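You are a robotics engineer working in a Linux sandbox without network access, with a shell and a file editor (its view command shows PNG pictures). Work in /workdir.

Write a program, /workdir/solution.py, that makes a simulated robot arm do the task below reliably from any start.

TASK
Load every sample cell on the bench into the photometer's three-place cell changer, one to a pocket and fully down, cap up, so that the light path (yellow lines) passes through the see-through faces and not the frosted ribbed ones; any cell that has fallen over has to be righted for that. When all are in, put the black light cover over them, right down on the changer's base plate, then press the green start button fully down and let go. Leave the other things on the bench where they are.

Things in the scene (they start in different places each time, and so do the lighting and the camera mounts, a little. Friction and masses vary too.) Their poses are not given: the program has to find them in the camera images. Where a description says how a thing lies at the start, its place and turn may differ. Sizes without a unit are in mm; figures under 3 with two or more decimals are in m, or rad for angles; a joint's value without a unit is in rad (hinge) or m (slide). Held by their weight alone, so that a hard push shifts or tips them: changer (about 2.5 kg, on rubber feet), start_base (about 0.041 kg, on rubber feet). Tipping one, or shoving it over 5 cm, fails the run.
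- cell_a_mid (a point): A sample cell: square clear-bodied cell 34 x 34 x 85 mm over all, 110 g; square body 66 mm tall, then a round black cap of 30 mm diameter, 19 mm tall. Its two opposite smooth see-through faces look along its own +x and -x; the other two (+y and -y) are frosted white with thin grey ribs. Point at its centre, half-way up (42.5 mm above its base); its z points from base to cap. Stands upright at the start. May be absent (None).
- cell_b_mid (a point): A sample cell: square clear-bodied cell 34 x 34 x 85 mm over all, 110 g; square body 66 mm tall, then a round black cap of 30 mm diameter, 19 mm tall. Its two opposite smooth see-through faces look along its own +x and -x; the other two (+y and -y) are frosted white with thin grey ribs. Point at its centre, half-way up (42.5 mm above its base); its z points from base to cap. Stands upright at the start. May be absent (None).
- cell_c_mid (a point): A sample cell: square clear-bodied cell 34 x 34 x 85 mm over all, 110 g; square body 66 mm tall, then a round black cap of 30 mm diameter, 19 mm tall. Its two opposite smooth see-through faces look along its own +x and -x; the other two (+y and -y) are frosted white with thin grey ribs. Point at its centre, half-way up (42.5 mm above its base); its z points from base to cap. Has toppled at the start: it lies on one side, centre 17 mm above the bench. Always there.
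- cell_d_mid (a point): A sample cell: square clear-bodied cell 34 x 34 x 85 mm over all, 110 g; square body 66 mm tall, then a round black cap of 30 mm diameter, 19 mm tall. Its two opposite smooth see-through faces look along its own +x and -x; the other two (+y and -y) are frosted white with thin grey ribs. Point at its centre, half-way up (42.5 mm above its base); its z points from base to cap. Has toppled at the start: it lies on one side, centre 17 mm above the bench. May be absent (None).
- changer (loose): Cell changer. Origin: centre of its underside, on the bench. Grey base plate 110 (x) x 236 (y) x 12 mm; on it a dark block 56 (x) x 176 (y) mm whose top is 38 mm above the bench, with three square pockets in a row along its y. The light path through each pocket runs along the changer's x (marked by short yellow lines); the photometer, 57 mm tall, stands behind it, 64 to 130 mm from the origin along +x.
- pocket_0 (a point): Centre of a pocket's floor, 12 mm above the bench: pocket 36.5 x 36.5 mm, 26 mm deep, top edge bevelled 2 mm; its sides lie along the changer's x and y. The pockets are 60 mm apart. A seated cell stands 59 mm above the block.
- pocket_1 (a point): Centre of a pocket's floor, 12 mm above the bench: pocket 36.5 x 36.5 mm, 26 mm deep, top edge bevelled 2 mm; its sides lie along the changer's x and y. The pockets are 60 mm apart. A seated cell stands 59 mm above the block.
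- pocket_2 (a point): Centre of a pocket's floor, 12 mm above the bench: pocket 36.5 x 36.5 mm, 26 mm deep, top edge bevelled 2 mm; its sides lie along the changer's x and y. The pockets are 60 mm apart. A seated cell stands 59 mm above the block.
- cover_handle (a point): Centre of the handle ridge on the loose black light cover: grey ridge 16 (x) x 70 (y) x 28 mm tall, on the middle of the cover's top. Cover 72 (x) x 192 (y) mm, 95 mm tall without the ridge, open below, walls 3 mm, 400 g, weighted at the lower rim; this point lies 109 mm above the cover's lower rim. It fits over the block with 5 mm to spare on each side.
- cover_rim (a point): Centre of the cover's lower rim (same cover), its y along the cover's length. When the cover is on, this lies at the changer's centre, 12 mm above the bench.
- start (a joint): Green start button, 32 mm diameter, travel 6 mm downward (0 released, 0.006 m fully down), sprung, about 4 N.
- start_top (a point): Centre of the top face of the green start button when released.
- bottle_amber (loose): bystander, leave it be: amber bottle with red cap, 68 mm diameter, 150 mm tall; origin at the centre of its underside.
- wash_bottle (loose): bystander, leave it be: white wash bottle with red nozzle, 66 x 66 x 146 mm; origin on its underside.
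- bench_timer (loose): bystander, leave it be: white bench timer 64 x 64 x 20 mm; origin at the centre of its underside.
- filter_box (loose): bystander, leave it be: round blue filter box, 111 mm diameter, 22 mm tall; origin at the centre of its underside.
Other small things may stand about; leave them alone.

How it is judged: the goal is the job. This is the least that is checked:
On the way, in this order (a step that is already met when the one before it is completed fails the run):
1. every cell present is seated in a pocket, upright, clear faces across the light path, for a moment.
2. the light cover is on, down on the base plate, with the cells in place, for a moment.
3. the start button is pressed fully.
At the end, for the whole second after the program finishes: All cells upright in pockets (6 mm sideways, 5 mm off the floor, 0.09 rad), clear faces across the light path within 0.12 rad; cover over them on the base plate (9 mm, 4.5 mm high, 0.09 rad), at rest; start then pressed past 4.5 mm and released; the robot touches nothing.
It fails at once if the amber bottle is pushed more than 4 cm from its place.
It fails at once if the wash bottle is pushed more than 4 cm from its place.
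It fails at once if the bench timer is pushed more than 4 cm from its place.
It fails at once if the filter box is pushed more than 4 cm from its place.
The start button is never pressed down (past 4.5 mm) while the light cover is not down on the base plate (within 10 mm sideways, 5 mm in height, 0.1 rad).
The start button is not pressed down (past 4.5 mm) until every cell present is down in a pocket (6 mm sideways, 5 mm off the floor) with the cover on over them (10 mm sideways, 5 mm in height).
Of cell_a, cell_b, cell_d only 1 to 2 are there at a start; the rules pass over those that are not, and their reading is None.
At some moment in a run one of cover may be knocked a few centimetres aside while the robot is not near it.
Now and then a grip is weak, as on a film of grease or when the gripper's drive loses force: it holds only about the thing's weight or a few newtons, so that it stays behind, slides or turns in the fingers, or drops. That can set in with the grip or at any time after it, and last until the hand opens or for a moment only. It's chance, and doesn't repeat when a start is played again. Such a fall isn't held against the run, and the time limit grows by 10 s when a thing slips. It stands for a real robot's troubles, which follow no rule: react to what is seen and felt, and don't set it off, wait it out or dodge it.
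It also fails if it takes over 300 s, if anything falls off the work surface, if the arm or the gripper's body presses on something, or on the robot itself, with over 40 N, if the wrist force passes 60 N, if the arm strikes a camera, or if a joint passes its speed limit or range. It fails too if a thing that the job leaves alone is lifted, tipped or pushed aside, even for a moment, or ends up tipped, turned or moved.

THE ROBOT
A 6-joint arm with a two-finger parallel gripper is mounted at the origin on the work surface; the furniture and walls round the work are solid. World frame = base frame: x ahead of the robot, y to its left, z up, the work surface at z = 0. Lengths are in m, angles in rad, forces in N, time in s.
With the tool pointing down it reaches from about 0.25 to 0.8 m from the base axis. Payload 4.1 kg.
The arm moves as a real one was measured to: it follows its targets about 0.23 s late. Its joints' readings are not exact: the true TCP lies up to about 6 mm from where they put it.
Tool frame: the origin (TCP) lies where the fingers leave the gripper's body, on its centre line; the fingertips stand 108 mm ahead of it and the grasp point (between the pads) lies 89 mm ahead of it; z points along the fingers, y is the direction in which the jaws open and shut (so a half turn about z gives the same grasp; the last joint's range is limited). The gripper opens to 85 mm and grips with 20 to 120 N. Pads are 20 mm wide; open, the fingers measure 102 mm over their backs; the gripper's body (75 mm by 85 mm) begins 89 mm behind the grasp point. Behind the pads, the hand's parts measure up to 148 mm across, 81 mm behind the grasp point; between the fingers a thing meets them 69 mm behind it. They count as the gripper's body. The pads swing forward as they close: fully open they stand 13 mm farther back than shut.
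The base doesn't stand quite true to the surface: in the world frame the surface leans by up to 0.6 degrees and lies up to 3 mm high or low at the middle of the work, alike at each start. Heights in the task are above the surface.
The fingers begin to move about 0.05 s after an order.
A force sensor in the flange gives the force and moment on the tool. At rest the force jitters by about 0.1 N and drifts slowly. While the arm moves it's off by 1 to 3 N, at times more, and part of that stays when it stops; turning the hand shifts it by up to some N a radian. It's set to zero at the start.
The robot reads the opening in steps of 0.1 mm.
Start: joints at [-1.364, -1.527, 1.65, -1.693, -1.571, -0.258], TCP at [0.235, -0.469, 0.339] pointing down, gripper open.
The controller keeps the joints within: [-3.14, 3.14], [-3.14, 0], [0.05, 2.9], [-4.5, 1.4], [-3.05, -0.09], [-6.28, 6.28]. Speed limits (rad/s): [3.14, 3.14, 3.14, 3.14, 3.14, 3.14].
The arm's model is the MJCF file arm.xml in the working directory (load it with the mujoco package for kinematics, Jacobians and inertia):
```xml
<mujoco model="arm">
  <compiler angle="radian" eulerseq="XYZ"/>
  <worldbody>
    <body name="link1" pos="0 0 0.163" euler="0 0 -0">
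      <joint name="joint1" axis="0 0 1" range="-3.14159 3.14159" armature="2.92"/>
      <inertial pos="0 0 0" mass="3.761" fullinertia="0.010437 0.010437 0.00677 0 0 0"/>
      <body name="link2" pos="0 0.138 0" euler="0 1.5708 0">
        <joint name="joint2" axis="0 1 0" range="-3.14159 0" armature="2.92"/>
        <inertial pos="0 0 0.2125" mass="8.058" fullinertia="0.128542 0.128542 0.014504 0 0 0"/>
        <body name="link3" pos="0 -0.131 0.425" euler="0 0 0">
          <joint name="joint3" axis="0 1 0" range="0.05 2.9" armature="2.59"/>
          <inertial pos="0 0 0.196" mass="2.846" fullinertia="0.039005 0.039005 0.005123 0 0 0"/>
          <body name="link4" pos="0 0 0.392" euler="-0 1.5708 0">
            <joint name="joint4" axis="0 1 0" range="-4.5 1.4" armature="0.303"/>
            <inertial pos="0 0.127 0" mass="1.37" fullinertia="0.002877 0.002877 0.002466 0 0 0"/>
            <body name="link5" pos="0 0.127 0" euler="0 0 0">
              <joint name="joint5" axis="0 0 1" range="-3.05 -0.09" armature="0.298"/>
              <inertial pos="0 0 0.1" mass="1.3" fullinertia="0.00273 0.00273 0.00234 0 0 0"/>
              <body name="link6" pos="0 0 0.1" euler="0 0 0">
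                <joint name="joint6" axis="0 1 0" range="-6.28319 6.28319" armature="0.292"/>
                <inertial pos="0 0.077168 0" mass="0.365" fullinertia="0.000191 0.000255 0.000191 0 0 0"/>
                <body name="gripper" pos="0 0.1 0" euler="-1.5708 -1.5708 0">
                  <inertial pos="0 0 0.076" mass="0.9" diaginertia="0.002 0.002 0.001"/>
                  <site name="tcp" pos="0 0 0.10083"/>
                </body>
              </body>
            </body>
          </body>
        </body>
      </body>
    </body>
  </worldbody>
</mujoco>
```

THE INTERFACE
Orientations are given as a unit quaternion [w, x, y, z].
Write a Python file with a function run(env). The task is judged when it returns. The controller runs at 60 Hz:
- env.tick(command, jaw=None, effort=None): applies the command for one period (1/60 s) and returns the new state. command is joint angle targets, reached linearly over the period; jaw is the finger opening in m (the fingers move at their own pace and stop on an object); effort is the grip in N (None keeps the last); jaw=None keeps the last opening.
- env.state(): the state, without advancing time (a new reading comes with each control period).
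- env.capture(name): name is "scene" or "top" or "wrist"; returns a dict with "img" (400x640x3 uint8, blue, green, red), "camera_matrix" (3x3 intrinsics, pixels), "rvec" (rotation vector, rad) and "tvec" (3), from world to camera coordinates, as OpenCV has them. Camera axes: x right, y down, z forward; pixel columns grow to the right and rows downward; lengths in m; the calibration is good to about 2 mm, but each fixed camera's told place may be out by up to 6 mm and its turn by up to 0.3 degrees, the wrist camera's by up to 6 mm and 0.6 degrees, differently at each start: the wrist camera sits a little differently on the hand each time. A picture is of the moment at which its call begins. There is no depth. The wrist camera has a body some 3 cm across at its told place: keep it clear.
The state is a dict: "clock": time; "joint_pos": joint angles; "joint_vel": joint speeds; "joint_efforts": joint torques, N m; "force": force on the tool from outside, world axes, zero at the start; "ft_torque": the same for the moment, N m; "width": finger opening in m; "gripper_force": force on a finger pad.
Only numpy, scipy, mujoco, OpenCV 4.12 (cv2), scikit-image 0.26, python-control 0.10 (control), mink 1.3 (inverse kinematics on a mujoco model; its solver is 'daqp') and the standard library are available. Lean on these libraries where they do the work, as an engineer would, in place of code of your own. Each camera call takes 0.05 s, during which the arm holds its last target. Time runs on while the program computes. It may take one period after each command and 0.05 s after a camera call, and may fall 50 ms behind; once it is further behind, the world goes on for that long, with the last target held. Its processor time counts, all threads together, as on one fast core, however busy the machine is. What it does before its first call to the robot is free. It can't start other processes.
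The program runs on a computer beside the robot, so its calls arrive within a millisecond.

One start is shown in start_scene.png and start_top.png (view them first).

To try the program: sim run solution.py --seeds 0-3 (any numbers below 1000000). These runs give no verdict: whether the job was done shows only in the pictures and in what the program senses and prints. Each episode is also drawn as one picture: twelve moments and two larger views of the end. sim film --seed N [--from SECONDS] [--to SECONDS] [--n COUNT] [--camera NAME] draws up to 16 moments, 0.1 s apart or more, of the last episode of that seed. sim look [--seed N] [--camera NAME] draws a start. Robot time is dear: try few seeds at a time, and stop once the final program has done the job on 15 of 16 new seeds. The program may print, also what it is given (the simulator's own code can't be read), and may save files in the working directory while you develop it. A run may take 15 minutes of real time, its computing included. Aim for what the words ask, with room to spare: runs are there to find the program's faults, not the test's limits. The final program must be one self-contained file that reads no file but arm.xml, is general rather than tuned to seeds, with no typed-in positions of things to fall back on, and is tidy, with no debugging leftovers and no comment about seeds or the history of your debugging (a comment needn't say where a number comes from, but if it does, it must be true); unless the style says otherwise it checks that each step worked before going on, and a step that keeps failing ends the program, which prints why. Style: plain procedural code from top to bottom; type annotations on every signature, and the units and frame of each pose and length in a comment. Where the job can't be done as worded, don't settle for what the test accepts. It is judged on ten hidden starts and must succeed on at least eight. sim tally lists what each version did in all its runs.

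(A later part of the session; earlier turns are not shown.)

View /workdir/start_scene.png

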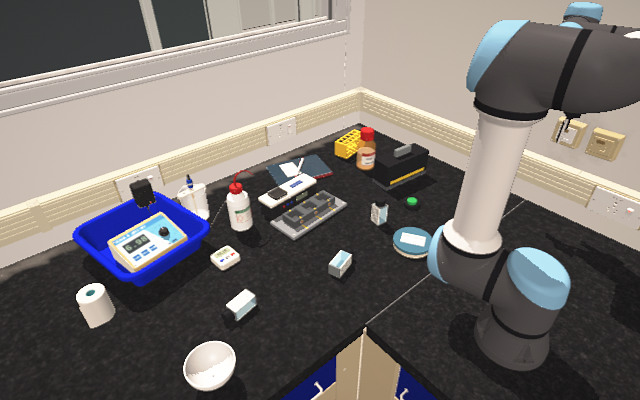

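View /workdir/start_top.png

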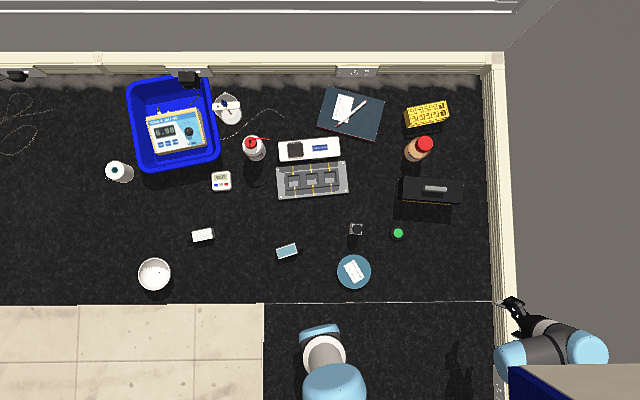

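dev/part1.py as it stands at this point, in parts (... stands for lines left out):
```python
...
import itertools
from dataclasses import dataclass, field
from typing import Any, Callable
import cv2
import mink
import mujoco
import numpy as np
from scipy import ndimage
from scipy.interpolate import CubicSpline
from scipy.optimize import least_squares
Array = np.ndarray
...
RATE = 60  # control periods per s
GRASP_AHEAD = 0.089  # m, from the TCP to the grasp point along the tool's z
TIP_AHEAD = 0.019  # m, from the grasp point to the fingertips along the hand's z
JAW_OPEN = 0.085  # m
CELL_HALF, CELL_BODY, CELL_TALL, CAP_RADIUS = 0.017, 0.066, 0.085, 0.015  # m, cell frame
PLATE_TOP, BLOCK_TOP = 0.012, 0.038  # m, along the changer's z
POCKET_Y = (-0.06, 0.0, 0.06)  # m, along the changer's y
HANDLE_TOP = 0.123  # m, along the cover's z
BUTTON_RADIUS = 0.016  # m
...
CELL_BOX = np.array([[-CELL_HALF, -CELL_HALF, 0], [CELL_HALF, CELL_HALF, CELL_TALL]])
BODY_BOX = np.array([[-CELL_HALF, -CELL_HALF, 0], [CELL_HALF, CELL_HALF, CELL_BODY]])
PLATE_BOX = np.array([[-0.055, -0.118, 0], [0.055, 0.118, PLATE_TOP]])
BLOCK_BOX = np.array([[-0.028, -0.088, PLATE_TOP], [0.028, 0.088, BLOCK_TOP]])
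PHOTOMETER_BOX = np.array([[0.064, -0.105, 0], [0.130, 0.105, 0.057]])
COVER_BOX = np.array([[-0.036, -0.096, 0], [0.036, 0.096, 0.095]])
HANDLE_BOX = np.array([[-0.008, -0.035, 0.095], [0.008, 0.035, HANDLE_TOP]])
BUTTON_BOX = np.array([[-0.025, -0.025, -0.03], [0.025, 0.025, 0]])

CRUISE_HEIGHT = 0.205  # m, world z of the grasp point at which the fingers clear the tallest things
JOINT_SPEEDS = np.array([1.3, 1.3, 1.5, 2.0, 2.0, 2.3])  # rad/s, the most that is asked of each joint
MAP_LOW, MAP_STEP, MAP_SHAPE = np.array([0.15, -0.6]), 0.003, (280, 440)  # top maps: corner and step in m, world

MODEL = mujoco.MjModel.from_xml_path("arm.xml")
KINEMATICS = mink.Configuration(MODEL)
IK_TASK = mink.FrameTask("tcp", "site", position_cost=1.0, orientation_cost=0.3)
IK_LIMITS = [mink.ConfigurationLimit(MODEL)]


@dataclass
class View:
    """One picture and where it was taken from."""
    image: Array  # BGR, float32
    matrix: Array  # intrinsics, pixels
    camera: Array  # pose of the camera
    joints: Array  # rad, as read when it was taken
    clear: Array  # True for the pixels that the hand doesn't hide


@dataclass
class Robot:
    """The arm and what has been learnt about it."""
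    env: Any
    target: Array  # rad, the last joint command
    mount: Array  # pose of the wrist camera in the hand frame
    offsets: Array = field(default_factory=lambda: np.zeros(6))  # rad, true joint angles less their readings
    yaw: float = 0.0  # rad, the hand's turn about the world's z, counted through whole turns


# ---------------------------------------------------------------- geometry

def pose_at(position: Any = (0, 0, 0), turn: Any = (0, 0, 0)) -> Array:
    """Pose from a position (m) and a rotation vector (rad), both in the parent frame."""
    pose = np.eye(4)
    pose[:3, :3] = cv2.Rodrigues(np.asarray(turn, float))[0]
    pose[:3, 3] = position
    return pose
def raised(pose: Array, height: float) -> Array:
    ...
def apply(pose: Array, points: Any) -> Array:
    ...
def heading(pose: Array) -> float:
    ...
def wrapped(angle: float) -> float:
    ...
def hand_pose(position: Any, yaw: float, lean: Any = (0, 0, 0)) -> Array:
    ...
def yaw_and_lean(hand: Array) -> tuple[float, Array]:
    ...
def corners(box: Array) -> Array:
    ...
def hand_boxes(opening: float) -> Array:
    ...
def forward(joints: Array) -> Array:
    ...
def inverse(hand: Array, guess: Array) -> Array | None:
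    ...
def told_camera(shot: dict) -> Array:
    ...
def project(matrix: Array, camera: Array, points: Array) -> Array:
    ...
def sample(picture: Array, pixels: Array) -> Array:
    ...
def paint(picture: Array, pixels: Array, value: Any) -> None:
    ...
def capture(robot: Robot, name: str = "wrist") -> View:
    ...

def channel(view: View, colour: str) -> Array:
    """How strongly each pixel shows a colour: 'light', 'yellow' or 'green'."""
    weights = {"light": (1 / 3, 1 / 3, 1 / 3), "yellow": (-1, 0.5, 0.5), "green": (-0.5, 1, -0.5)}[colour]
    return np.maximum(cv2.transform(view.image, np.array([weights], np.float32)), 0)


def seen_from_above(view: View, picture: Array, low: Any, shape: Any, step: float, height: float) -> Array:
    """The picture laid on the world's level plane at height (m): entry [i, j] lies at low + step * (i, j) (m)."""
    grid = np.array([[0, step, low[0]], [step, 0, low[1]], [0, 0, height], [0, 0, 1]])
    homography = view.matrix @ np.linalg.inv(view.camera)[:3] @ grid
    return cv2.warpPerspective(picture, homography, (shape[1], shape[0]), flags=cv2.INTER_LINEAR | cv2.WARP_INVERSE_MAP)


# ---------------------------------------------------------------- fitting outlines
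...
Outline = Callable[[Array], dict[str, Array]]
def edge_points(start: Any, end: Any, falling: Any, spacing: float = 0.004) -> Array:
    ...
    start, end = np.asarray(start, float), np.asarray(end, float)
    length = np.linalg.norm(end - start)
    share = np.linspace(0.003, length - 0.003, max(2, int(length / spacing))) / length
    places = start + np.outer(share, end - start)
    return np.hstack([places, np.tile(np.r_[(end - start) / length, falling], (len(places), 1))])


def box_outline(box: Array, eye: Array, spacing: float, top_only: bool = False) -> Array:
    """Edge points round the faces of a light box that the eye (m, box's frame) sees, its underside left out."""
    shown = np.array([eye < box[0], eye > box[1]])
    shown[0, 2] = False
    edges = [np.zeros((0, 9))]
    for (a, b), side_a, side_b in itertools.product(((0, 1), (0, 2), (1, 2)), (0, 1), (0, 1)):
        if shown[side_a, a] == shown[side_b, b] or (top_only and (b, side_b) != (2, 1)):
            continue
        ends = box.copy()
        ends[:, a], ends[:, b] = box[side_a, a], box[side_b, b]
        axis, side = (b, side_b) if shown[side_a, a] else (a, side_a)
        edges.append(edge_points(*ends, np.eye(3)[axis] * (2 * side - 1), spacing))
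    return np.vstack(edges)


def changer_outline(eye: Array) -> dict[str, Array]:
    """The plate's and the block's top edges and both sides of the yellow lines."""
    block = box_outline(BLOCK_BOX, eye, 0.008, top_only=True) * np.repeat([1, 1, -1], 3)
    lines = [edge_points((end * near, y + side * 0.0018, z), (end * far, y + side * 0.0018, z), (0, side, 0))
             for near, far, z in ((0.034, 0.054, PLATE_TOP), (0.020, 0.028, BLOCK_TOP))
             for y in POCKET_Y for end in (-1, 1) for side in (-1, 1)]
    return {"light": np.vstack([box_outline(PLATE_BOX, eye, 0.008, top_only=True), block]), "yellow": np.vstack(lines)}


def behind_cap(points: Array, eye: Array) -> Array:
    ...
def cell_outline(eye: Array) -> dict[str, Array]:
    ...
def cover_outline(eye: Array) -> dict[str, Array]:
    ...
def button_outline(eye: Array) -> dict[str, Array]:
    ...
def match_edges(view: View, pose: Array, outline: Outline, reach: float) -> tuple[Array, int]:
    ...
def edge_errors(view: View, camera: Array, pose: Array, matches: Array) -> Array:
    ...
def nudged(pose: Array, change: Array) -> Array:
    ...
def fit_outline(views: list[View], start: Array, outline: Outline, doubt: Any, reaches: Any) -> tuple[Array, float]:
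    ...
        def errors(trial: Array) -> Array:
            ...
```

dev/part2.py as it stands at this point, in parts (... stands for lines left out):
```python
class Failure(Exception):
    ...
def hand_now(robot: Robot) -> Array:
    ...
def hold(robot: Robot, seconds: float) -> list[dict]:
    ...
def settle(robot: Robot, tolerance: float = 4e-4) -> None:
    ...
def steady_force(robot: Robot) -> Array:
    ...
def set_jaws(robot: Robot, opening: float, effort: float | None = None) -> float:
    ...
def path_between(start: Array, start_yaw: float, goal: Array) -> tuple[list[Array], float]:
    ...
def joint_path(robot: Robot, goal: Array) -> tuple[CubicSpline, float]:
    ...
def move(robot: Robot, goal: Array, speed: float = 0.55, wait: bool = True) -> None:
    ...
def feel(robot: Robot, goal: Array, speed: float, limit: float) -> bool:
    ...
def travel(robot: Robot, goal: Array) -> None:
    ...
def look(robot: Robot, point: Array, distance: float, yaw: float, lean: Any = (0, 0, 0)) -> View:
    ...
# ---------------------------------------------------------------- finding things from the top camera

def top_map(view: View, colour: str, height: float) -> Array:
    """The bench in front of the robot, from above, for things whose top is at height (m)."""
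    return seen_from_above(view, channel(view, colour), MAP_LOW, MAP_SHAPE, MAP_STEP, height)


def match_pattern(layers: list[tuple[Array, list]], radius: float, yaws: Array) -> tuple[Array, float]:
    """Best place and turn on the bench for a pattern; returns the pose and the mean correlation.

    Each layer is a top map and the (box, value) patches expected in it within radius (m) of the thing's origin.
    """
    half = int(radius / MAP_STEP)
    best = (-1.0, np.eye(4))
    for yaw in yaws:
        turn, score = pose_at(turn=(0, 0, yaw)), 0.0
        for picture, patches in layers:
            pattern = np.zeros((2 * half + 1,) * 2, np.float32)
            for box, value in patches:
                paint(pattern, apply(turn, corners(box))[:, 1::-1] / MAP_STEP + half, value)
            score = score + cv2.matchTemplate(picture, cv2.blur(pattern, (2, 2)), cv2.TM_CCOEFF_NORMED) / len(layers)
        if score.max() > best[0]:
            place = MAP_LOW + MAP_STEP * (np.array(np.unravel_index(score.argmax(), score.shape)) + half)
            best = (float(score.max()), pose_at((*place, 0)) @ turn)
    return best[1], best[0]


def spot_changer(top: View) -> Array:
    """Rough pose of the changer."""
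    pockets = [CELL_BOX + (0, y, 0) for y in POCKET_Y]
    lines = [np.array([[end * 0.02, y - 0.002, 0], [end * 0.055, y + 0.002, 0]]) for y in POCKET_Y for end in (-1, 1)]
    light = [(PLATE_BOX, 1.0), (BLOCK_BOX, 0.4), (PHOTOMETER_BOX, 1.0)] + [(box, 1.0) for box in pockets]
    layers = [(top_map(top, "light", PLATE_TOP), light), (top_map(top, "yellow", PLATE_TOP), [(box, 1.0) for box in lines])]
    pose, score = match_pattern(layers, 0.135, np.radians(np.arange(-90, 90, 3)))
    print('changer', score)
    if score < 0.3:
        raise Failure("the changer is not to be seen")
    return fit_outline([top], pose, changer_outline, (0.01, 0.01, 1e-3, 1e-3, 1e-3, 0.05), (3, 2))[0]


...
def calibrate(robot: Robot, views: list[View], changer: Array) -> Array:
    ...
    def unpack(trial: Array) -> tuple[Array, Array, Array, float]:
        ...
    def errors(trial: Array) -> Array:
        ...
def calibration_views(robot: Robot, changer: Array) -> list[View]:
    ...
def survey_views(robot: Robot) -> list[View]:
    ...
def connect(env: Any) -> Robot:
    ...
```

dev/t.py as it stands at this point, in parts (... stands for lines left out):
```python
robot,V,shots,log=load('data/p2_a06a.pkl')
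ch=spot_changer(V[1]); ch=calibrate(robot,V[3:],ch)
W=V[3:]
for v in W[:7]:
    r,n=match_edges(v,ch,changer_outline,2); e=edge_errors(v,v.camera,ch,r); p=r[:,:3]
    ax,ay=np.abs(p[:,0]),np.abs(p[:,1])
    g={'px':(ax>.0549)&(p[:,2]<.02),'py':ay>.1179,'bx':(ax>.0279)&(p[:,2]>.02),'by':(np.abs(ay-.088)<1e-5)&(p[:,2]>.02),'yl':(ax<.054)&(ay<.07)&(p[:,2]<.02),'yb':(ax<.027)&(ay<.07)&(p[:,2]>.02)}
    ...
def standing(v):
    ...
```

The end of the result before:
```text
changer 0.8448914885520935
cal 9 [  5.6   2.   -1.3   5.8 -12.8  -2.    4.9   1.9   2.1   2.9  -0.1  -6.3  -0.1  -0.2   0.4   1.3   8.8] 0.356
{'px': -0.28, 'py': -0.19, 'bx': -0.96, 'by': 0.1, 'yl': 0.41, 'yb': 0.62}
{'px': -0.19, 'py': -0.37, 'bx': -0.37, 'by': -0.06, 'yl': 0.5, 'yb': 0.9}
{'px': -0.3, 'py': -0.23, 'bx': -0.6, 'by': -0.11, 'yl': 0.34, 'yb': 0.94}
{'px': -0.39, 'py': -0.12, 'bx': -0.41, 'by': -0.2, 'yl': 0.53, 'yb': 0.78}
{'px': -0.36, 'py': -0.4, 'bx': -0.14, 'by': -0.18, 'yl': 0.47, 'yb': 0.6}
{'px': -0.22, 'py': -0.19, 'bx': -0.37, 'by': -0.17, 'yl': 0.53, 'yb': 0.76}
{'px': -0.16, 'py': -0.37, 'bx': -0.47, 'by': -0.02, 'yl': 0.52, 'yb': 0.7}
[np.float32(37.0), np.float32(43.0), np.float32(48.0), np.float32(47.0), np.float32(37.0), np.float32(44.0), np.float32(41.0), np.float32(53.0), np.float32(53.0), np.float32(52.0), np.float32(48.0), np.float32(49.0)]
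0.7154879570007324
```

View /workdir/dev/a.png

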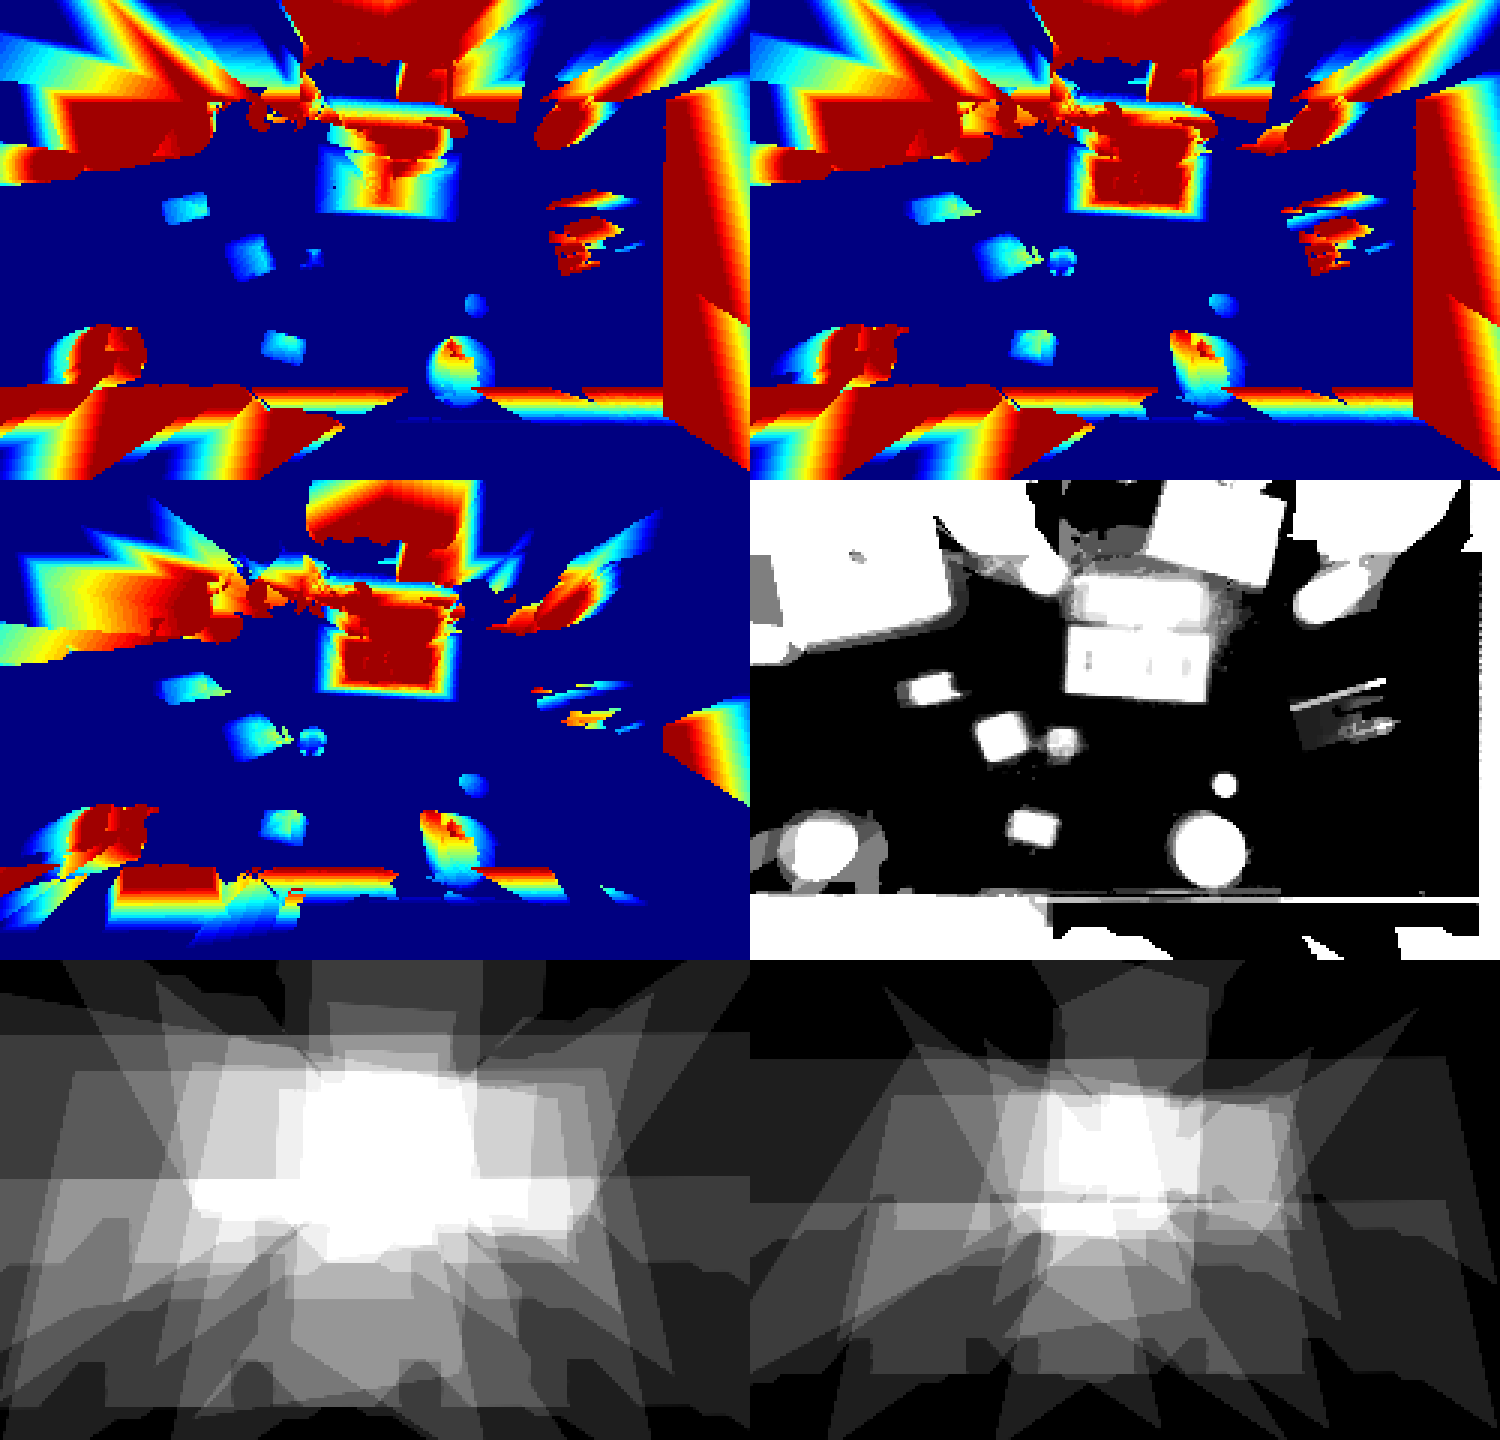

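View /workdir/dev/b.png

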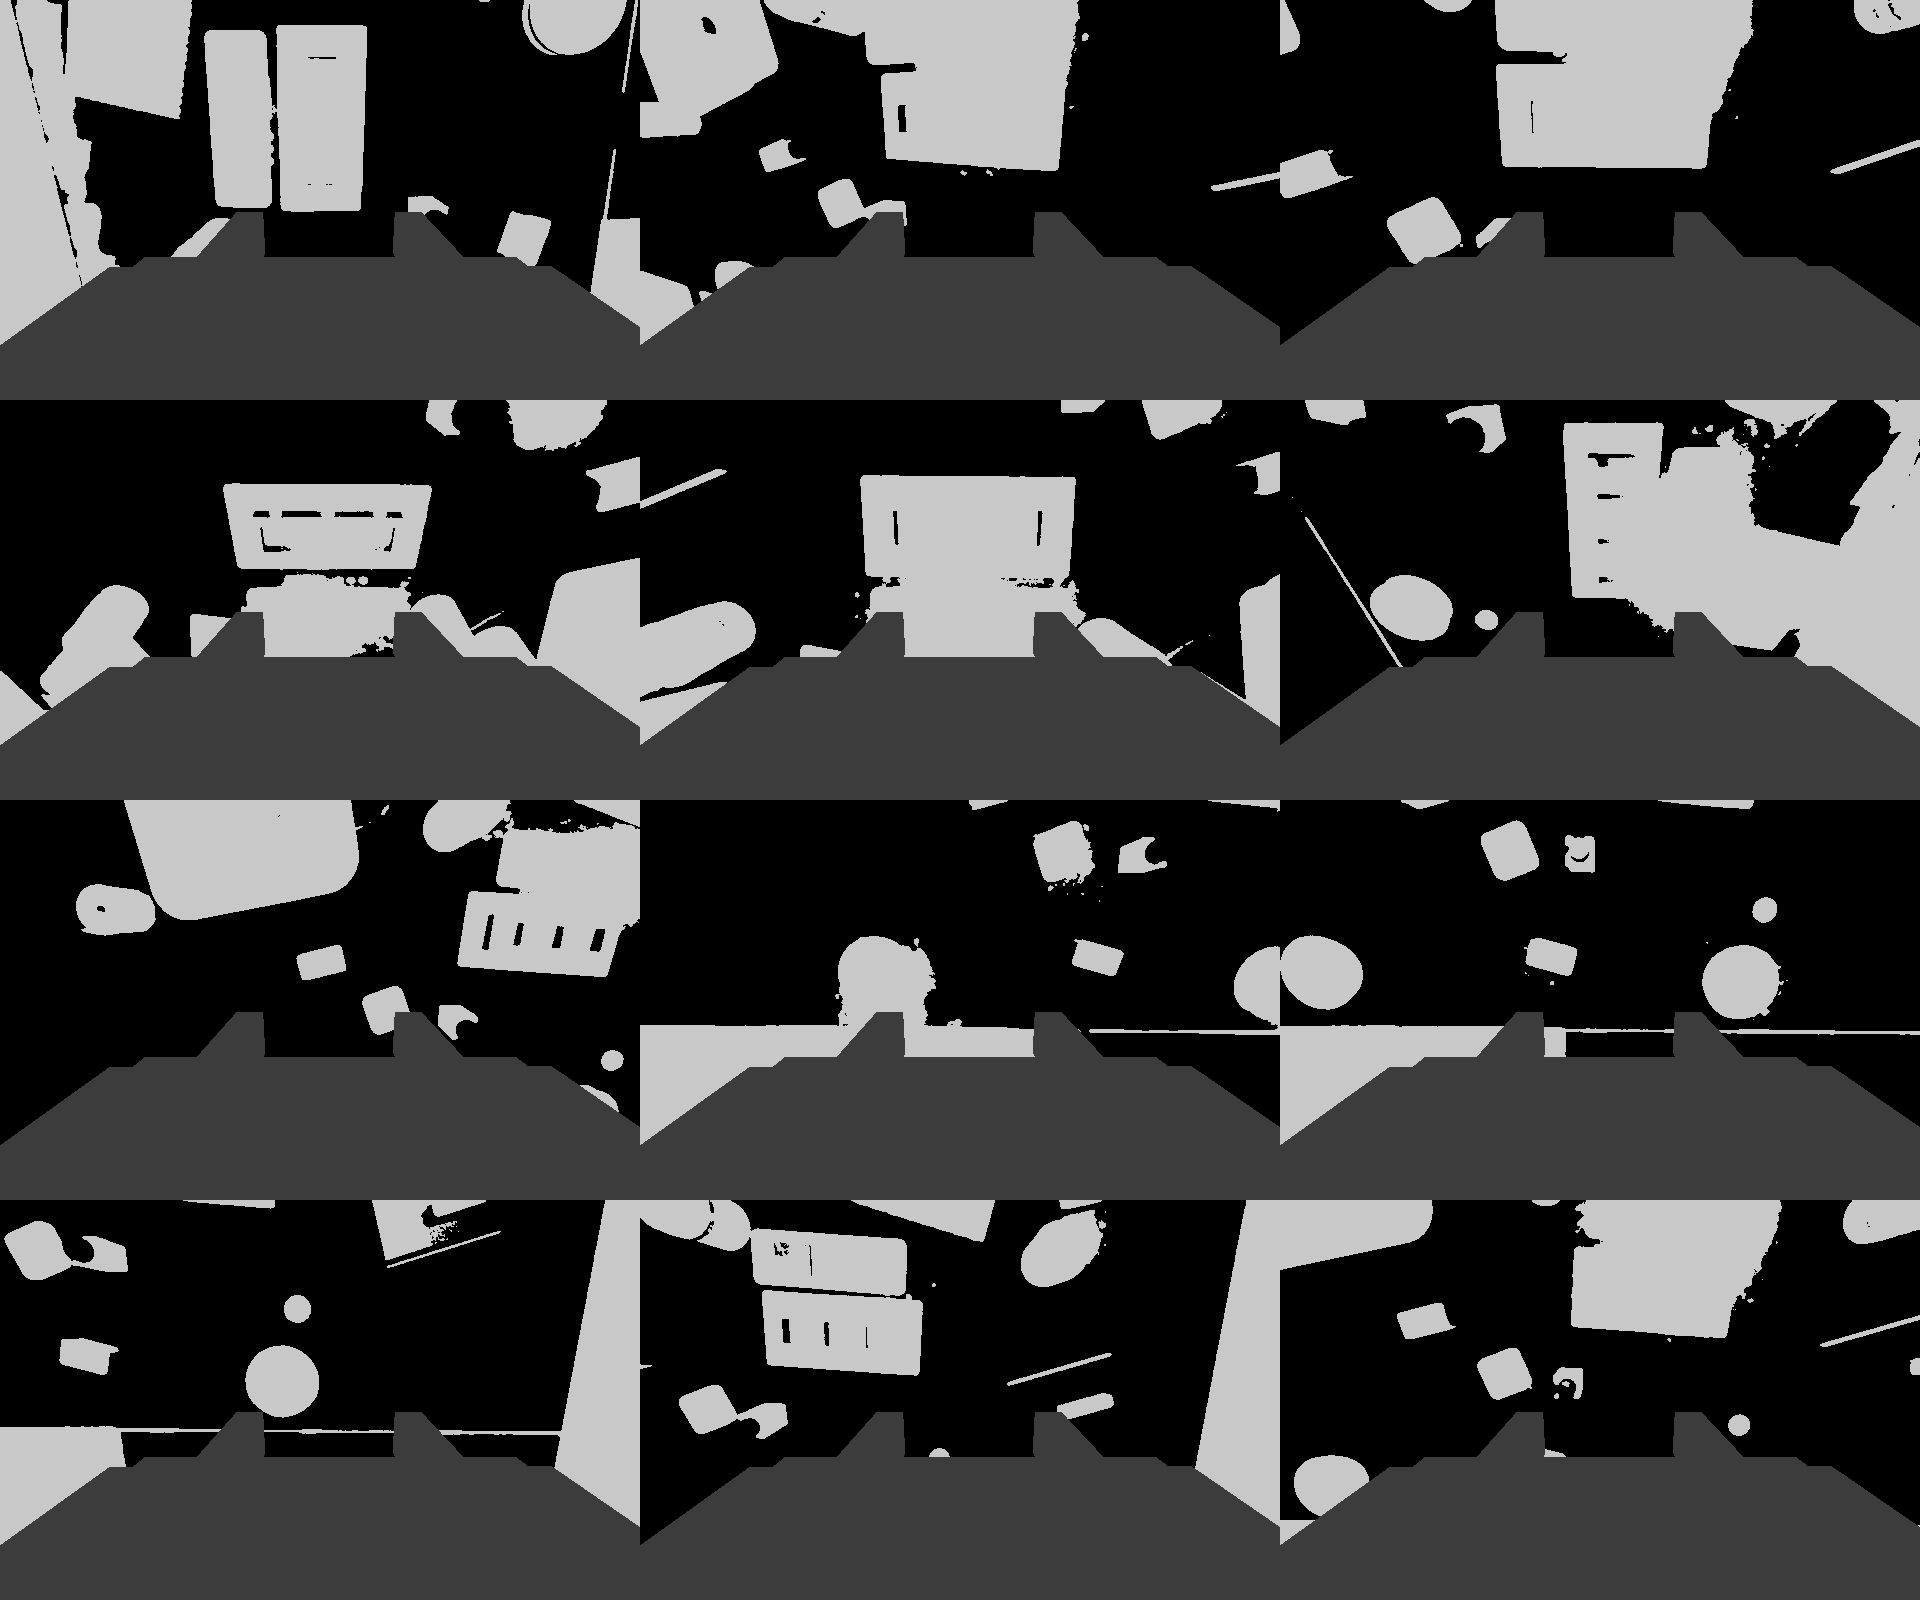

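```bash
cd /workdir; sed -i 's/side \* 0.0018/side * 0.0025/g; s/"green": (-0.5, 1, -0.5)}/"green": (-0.5, 1, -0.5), "red": (-0.3, -1.2, 1)}/' dev/part1.py
cat > dev/part3.py <<'E'


# ---------------------------------------------------------------- mapping the bench

def standing_out(view: View) -> Array:
    """How surely (0 to 1) each pixel shows something lighter than the dark bench."""
    light = cv2.GaussianBlur(view.image.max(axis=2), (0, 0), 0.6)
    bench = float(np.percentile(light[view.clear][::7], 20))
    glare = cv2.morphologyEx(cv2.blur(light, (5, 5)), cv2.MORPH_OPEN, np.ones((81, 81), np.uint8))
    return np.clip((light - np.clip(glare, bench, bench + 40) - 14) / 26, 0, 1)


def solid_shares(views: list[View], heights: Any, swell: int) -> list[Array]:
    """For each height (m), a top map of the share of views that show something there; 1 where none can see.

    What each view shows is first swollen by swell pixels.
    """
    layers = []
    for view in views:
        solid = cv2.morphologyEx(standing_out(view), cv2.MORPH_CLOSE, np.ones((7, 7), np.uint8))
        solid = cv2.dilate(solid, np.ones((2 * swell + 1,) * 2, np.uint8))
        layers.append(np.dstack([solid * view.clear, view.clear]).astype(np.float32))
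    sums = [sum(seen_from_above(view, layer, height) for view, layer in zip(views, layers)) for height in heights]
    return [(total[..., 0] + 1e-3) / (total[..., 1] + 1e-3) for total in sums]


def stamp(heights: Array, pose: Array, box: Array, margin: float = 0.0, value: float | None = None) -> None:
    """Enter a box at this pose, widened by margin (m), in a height map; or set the map under it to value (m)."""
    points = apply(pose, corners(box + [[-margin], [margin]]))
    under = np.zeros(MAP_SHAPE, np.uint8)
    paint(under, (points[:, :2] - MAP_LOW)[:, ::-1] / MAP_STEP, 1)
    top = apply(pose, corners(box))[:, 2].max()
    heights[under > 0] = np.maximum(heights[under > 0], top) if value is None else value


def map_bystanders(views: list[View], top: View, scene: View, known: list[tuple[Array, Array]]) -> Array:
    """Height map (m, world z) of the things to keep clear of, without the known (pose, box) ones.

    A thing is taken to be as tall as the pictures allow; the bottles are told by their red caps.
    """
    levels = np.arange(0.035, TALLEST + 0.01, 0.015)
    standing = solid_shares(views + [top], [0.015], 0)[0] > 0.7
    standing = cv2.morphologyEx(standing.astype(np.uint8), cv2.MORPH_OPEN, np.ones((4, 4), np.uint8)) > 0
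    heights = np.where(standing, 0.025, BARE).astype(np.float32)
    for level, above, aslant in zip(levels, solid_shares(views + [top], levels - 0.007, 0), solid_shares([scene], levels - 0.007, 2)):
        heights[standing & (above > 0.8) & (aslant > 0.5)] = level
    for pose, box in known:
        stamp(heights, pose, box, 0.012, BARE)
    labels, count = ndimage.label(top_map(top, "red", TALLEST - 0.01) > 50)
    for label in range(1, count + 1):
        red = labels == label
        if red.sum() * MAP_STEP ** 2 > 4e-4:
            cap = ndimage.binary_opening(red, iterations=2)
            heights[ndimage.binary_dilation(red) | (ndimage.distance_transform_edt(~cap) * MAP_STEP < 0.018) & cap.any()] = TALLEST
    return heights


def obstacles(bench: Bench, with_cover: bool = True) -> Array:
    """Height maps (m) of everything on the bench, swollen by each of the MARGINS in turn."""
    heights = bench.heights.copy()
    for box in (PLATE_BOX, BLOCK_BOX, PHOTOMETER_BOX):
        stamp(heights, bench.changer, box)
    for cell in bench.cells + [seat(bench, pocket) for pocket in bench.filled]:
        stamp(heights, cell, CELL_BOX)
    stamp(heights, bench.button, BUTTON_BOX)
    if with_cover:
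        stamp(heights, bench.cover, COVER_BOX)
        stamp(heights, bench.cover, HANDLE_BOX)
    discs = [cv2.getStructuringElement(cv2.MORPH_ELLIPSE, (2 * round(margin / MAP_STEP) + 1,) * 2) for margin in MARGINS]
    return np.array([cv2.dilate(heights, disc) + margin for disc, margin in zip(discs, MARGINS)])


def skin(boxes: Any) -> Array:
    """Points (m, the boxes' frame) all over the boxes' faces."""
    points = []
    for low, high in boxes:
        grid = np.array(list(itertools.product(*(np.linspace(a, b, 2 + int((b - a) / 0.014)) for a, b in zip(low, high)))))
        points.append(grid[((grid == low) | (grid == high)).any(axis=1)])
    return np.vstack(points)


def clearance(maps: Array, points: Array) -> float:
    """The largest of the MARGINS (m) by which the points (m, world) clear the obstacles; negative if they don't."""
    index = np.clip(np.round((points[:, :2] - MAP_LOW) / MAP_STEP).astype(int), 0, np.array(MAP_SHAPE) - 1)
    passed = (maps[:, index[:, 0], index[:, 1]] < points[:, 2]).all(axis=1)
    return MARGINS[passed.sum() - 1] if passed[0] else -1.0


def seat(bench: Bench, pocket: int) -> Array:
    """Pose of a cell that is seated in this pocket."""
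    return bench.changer @ pose_at((0, POCKET_Y[pocket], PLATE_TOP))


# ---------------------------------------------------------------- finding the cover and the button

def spot_cover(view: View, cells: list[Array], near: Array | None = None) -> Array | None:
    """Rough pose of the cover, by its light handle, if the view shows it; near a former pose if one is given."""
    picture = np.log(top_map(view, "light", HANDLE_TOP) + 30)
    allowed = np.ones(MAP_SHAPE, np.float32)
    if near is not None:
        allowed[:] = 0
        stamp(allowed, near, HANDLE_BOX, 0.12, 1)
    for cell in cells:
        middle, eye = apply(cell, (0, 0, CELL_BODY / 2)), view.camera[:3, 3]
        stamp(allowed, pose_at(eye + (middle - eye) * (eye[2] - HANDLE_TOP) / (eye[2] - middle[2])), np.zeros((2, 3)), 0.03, 0)
    pose, score = match_pattern([(picture, [(HANDLE_BOX, 1.0)])], 0.05, np.radians(np.arange(-90, 90, 6)), allowed)
    print('cover', score, pose[:2,3])
    return pose if score > 0.7 else None


def spot_button(top: View) -> Array:
    """Rough pose of the green button."""
    height = -BUTTON_BOX[0, 2]
    green = cv2.blur(top_map(top, "green", height), (9, 9))
    if green.max() < 25:
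        raise Failure("the start button is not to be seen")
    return pose_at((*(MAP_LOW + MAP_STEP * np.array(np.unravel_index(green.argmax(), MAP_SHAPE))), height))


# ---------------------------------------------------------------- finding cells

def cell_probes(eye: Array) -> tuple[Array, Array]:
    """Points (m, cell frame) at which to test a picture for a cell seen from eye, and their weights.

    A point has two weights: one for standing out from the bench and one for the see-through faces' blue.
    """
    across, along = (grid.ravel() for grid in np.meshgrid((-0.011, 0, 0.011), np.linspace(0.006, 0.060, 5)))
    faces, weights = [np.zeros((0, 3))], [np.zeros((0, 2))]
    for axis in (0, 1):
        if abs(eye[axis]) > CELL_HALF:
            face = np.c_[across, across, along]
            face[:, axis] = np.sign(eye[axis]) * CELL_HALF
            facing = (abs(eye[axis]) - CELL_HALF) / np.linalg.norm(eye)
            faces.append(face)
            weights.append(np.tile((facing, facing * (0.5 - axis)), (len(face), 1)))
    rim = cell_outline(eye)["light"][::2]
    faces.append(rim[:, :3] + 0.15 * ((0, 0, CELL_BODY / 2) - rim[:, :3]))
    weights.append(np.tile((0.3, 0), (len(rim), 1)))
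    faces, weights = np.vstack(faces), np.vstack(weights)
    weights /= weights[:, 0].sum() + 1e-9
    around = box_outline(BODY_BOX + [[-0.004], [0.004]], eye, 0.008, underside=True)[:, :3]
    cap = np.array([(x, y, z) for x in (-0.006, 0.006) for y in (-0.006, 0.006) for z in (0.075, 0.082)])
    return (np.vstack([faces, around, cap]),
            np.vstack([weights, np.tile((-1 / len(around), 0), (len(around), 1)), np.tile((-0.3 / len(cap), 0), (len(cap), 1))]))


def cell_signs(view: View) -> Array:
    """Per pixel: how surely it stands out from the bench (0 to 1), and whether it is blue (1) or white (-1)."""
    solid = standing_out(view) * view.clear
    blue, red = (cv2.GaussianBlur(view.image[..., k], (0, 0), 0.8) for k in (0, 2))
    return np.dstack([solid, solid * np.clip(((blue - red) / (blue + red + 1) - 0.04) / 0.05, -1, 1)]).astype(np.float32)


def shows(view: View, point: Array, radius: float) -> bool:
    """Whether everything within radius (m) of the point (m, world) is in the view's clear part."""
    pixels = project(view.matrix, view.camera, point + np.vstack([np.eye(3), -np.eye(3)]) * radius)
    return bool(sample(view.clear.astype(np.float32), pixels[None]).min() > 0.99)


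def search_cell(views: list[View], signs: list[Array], place: Array, reach: float) -> tuple[Array, float]:
    """The standing or lying cell within reach (m) of a place on the bench (m, world) that best suits the views.

    Returns its pose and its score, which is about 1 for a perfect match.
    """
    steps = np.arange(-reach, reach + 1e-4, 0.003)
    shifts = np.array(list(itertools.product(steps, steps, (0,))))
    lying = pose_at((-CELL_BODY / 2, 0, CELL_HALF), (0, np.pi / 2, 0))
    rests = [(np.eye(4), np.pi), (lying, 2 * np.pi), (lying @ pose_at(turn=(0, 0, np.pi / 2)), 2 * np.pi)]
    middle = place + (0, 0, 0.025)
    slides = [project(view.matrix, view.camera, middle + shifts) - project(view.matrix, view.camera, middle) for view in views]
    best = (-np.inf, np.eye(4))
    for rest, span in rests:
        for yaw in np.arange(0, span, np.pi / 15):
            pose, scores = pose_at(place, (0, 0, yaw)) @ rest, 0.0
            for view, sign, slide in zip(views, signs, slides):
                camera = np.linalg.inv(pose) @ view.camera
                points, weights = cell_probes(camera[:3, 3])
                found = sample(sign, project(view.matrix, camera, points) + slide[:, None])
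                scores = scores + found.reshape(len(shifts), -1) @ weights.ravel() / len(views)
            if scores.max() > best[0]:
                best = (float(scores.max()), pose_at(shifts[scores.argmax()]) @ pose)
    return best[1], best[0]


def fit_cell(views: list[View], rough: Array) -> tuple[Array, float]:
    """A cell's pose refined on its outline, and the share of the outline that agrees."""
    return fit_outline(views, rough, cell_outline, (0.004, 0.004, 0.002, 0.005, 0.005, 0.1), (5, 3, 2))


def find_cells(views: list[View], changer: Array, button: Array) -> list[Array]:
    """Poses of the cells that the views show loose on the bench."""
    solid = solid_shares(views, [CELL_HALF], 0)[0]
    blobs = cv2.GaussianBlur(solid, (0, 0), 0.012 / MAP_STEP) - cv2.GaussianBlur(solid, (0, 0), 0.035 / MAP_STEP)
    stamp(blobs, changer, PLATE_BOX, value=0)
    stamp(blobs, changer, PHOTOMETER_BOX, value=0)
    stamp(blobs, button, BUTTON_BOX, value=0)
    signs, cells = [cell_signs(view) for view in views], []
    for index in np.argwhere((blobs == ndimage.maximum_filter(blobs, 13)) & (blobs > 0.2)):
        place = np.r_[MAP_LOW + MAP_STEP * index, changer[2, 3]]
        seeing = [k for k, view in enumerate(views) if shows(view, place + (0, 0, 0.03), 0.035)][-4:]
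        if not seeing or not REACH[0] < np.hypot(*place[:2]) < REACH[1]:
            continue
        rough, score = search_cell([views[k] for k in seeing], [signs[k] for k in seeing], place, 0.018)
        cell, agreed = fit_cell([views[k] for k in seeing], rough)
        print('cand', place[:2].round(3), blobs[tuple(index)].round(2), len(seeing), round(score, 2), round(agreed, 2), cell[:3, 2].round(2), cell[2, :2].round(1))
        if score > 0.6 and agreed > 0.5 and all(np.linalg.norm(middle_of(cell) - middle_of(other)) > 0.025 for other in cells):
            cells.append(cell)
    return cells


def middle_of(cell: Array) -> Array:
    """Centre (m, world) of the cell's body."""
    return apply(cell, (0, 0, CELL_BODY / 2))
E
python - <<'E'
s=open('dev/part1.py').read()
s=s.replace('''def seen_from_above(view: View, picture: Array, low: Any, shape: Any, step: float, height: float) -> Array:
    """The picture laid on the world's level plane at height (m): entry [i, j] lies at low + step * (i, j) (m)."""
    grid = np.array([[0, step, low[0]], [step, 0, low[1]], [0, 0, height], [0, 0, 1]])''','''def seen_from_above(view: View, picture: Array, height: float) -> Array:
    """The picture as a top map: laid on the world's level plane at height (m)."""
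    grid = np.array([[0, MAP_STEP, MAP_LOW[0]], [MAP_STEP, 0, MAP_LOW[1]], [0, 0, height], [0, 0, 1]])''').replace("(shape[1], shape[0])","MAP_SHAPE[::-1]")
s=s.replace('''MAP_LOW, MAP_STEP, MAP_SHAPE = np.array([0.15, -0.6]), 0.003, (280, 440)  # top maps: corner and step in m, world
''','''REACH = (0.25, 0.82)  # m from the base axis, with the tool pointing down
TALLEST = 0.155  # m above the bench
# Entry [i, j] of a top map lies at MAP_LOW + MAP_STEP * (i, j), in m along the world's x and y.
MAP_LOW, MAP_STEP, MAP_SHAPE = np.array([0.15, -0.6]), 0.003, (280, 450)
BARE = -1.0  # a height map's entry where nothing stands
MARGINS = (0.0, 0.003, 0.006, 0.012, 0.021)  # m, the clearances that are told apart
''')
s=s.replace('''# ---------------------------------------------------------------- geometry''','''@dataclass
class Bench:
    """Where things are."""
    changer: Array  # pose
    cover: Array  # pose
    button: Array  # pose
    heights: Array  # top map of the bystanders' heights, m
    top_camera: Array  # pose of the top camera, brought into line with the wrist camera
    cells: list[Array]  # poses of the cells that are still loose
    filled: list[int] = field(default_factory=list)  # the pockets that hold a cell


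# ---------------------------------------------------------------- geometry''')
s=s.replace("spacing: float, top_only: bool = False)","spacing: float, top_only: bool = False, underside: bool = False)").replace("    shown[0, 2] = False\n","    shown[0, 2] &= underside\n")
open('dev/part1.py','w').write(s)
s=open('dev/part2.py').read()
s=s.replace("channel(view, colour), MAP_LOW, MAP_SHAPE, MAP_STEP, height)","channel(view, colour), height)")
s=s.replace("radius: float, yaws: Array) ->","radius: float, yaws: Array, allowed: Array) ->").replace("        if score.max() > best[0]:","        score *= allowed[half:-half, half:-half]\n        if score.max() > best[0]:").replace("np.arange(-90, 90, 3)))","np.arange(-90, 90, 3)), np.ones(MAP_SHAPE))")
open('dev/part2.py','w').write(s)
E
cat > dev/t.py <<'E'
robot,V,shots,log=load('data/p2_a06a.pkl')
top,scene=V[1],V[2]
ch0=spot_changer(top); ch=calibrate(robot,V[3:],ch0)
top.camera=pose_at((ch-ch0)[:3,3])@top.camera
W=V[3:]; t=time.time()
b=spot_button(top); cells=find_cells(W,ch,b); print(time.time()-t)
cov=spot_cover(top,cells); print(time.time()-t)
H=map_bystanders(W,top,scene,[(c,CELL_BOX) for c in cells]+[(ch,PLATE_BOX),(ch,PHOTOMETER_BOX),(cov,COVER_BOX),(b,BUTTON_BOX)]); print(time.time()-t)
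bench=Bench(ch,cov,b,H,top.camera,cells); M=obstacles(bench); print(time.time()-t)
mont([cv2.resize(i[::-1,::-1],None,fx=2,fy=2,interpolation=0) for i in [cv2.applyColorMap((m.clip(0,.17)*1500).astype(np.uint8),cv2.COLORMAP_JET) for m in (H,M[0])]+[seen_from_above(top,top.image,.02),solid_shares(W,[.017],0)[0]*255]],2)
# cover spotting on the look pictures
for s in range(3,19):
    v=View(cv2.imread(f'data/look_top_{s}.png').astype(np.float32),top.matrix,top.camera,None,top.clear); spot_cover(v,[])
E
cat dev/part[123].py dev/off.py dev/t.py > dev/x.py; python dev/x.py
```

View /workdir/dev/a.png

```text
changer 0.8448916673660278
cal 9 [   4.9    2.    -1.2    5.6  -14.3   -2.1    4.7    1.9    2.4    2.8    0.3   -6.3    0.1   -0.6    1.2    1.1 -185.6] 0.212
cand [0.231 0.237] 0.3 1 0.67 0.38 [-1.    0.01  0.  ] [-0.  1.]
cand [0.234 0.444] 0.24 1 0.71 0.09 [ 0.91 -0.42 -0.  ] [-0.  1.]
cand [0.234 0.747] 0.22 1 0.69 0.12 [ 0.99 -0.1   0.  ] [-0.  1.]
cand [ 0.252 -0.54 ] 0.22 1 0.47 0.1 [0.3  0.95 0.  ] [0. 1.]
cand [0.321 0.696] 0.21 1 0.01 0.01 [-0.11 -0.99 -0.  ] [0. 1.]
cand [ 0.333 -0.108] 0.36 3 0.57 0.29 [0.9  0.44 0.  ] [-1. -0.]
cand [ 0.339 -0.54 ] 0.23 1 0.49 0.18 [ 0.03  1.   -0.  ] [0. 1.]
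cand [0.345 0.54 ] 0.37 2 0.55 0.11 [ 0.57 -0.82  0.  ] [0. 1.]
cand [ 0.351 -0.036] 0.36 4 0.56 0.22 [0.98 0.19 0.  ] [-1. -0.]
cand [0.357 0.594] 0.32 3 0.55 0.21 [ 0.43 -0.9   0.  ] [-0.  1.]
cand [0.366 0.219] 0.58 4 1.09 0.93 [-0.25 -0.97 -0.  ] [0. 1.]
cand [ 0.381 -0.54 ] 0.23 1 0.49 0.21 [ 0.04  1.   -0.  ] [0. 1.]
cand [0.513 0.174] 0.53 4 0.99 0.99 [-0.   -0.02  1.  ] [0. 0.]
cand [0.519 0.291] 0.52 4 0.78 0.59 [-0.34  0.93 -0.15] [-0.  1.]
cand [ 0.54  -0.354] 0.32 2 0.38 0.44 [ 0.29 -0.96  0.  ] [0. 1.]
cand [ 0.567 -0.54 ] 0.21 1 0.41 0.19 [ 0.03  1.   -0.  ] [0. 1.]
cand [0.597 0.396] 0.59 3 1.17 0.88 [ 0.24 -0.97  0.07] [-1. -0.]
cand [ 0.735 -0.237] 0.46 3 0.73 0.24 [0.06 1.   0.  ] [0. 1.]
cand [0.783 0.207] 0.39 2 0.76 0.26 [-0.93  0.36  0.  ] [-0.  1.]
4.157123804092407
cover 0.7624159455299377 [ 0.555 -0.294]
4.217613220214844
4.926982164382935
4.932105779647827
cover 0.7085509896278381 [0.513 0.102]
cover 0.7954012155532837 [ 0.534 -0.228]
cover 0.7135368585586548 [0.513 0.105]
cover 0.7718494534492493 [ 0.648 -0.228]
cover 0.7165368795394897 [0.495 0.252]
cover 0.8044948577880859 [ 0.459 -0.306]
cover 0.8024442195892334 [ 0.444 -0.354]
cover 0.7339686155319214 [ 0.477 -0.261]
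cover 0.856768786907196 [ 0.606 -0.234]
cover 0.6998504996299744 [0.417 0.039]
cover 0.7366136312484741 [ 0.465 -0.354]
cover 0.7009868025779724 [ 0.507 -0.366]
cover 0.709797739982605 [0.489 0.162]
cover 0.7640557289123535 [ 0.555 -0.294]
cover 0.8317672610282898 [ 0.555 -0.294]
cover 0.8695287108421326 [ 0.567 -0.372]
```

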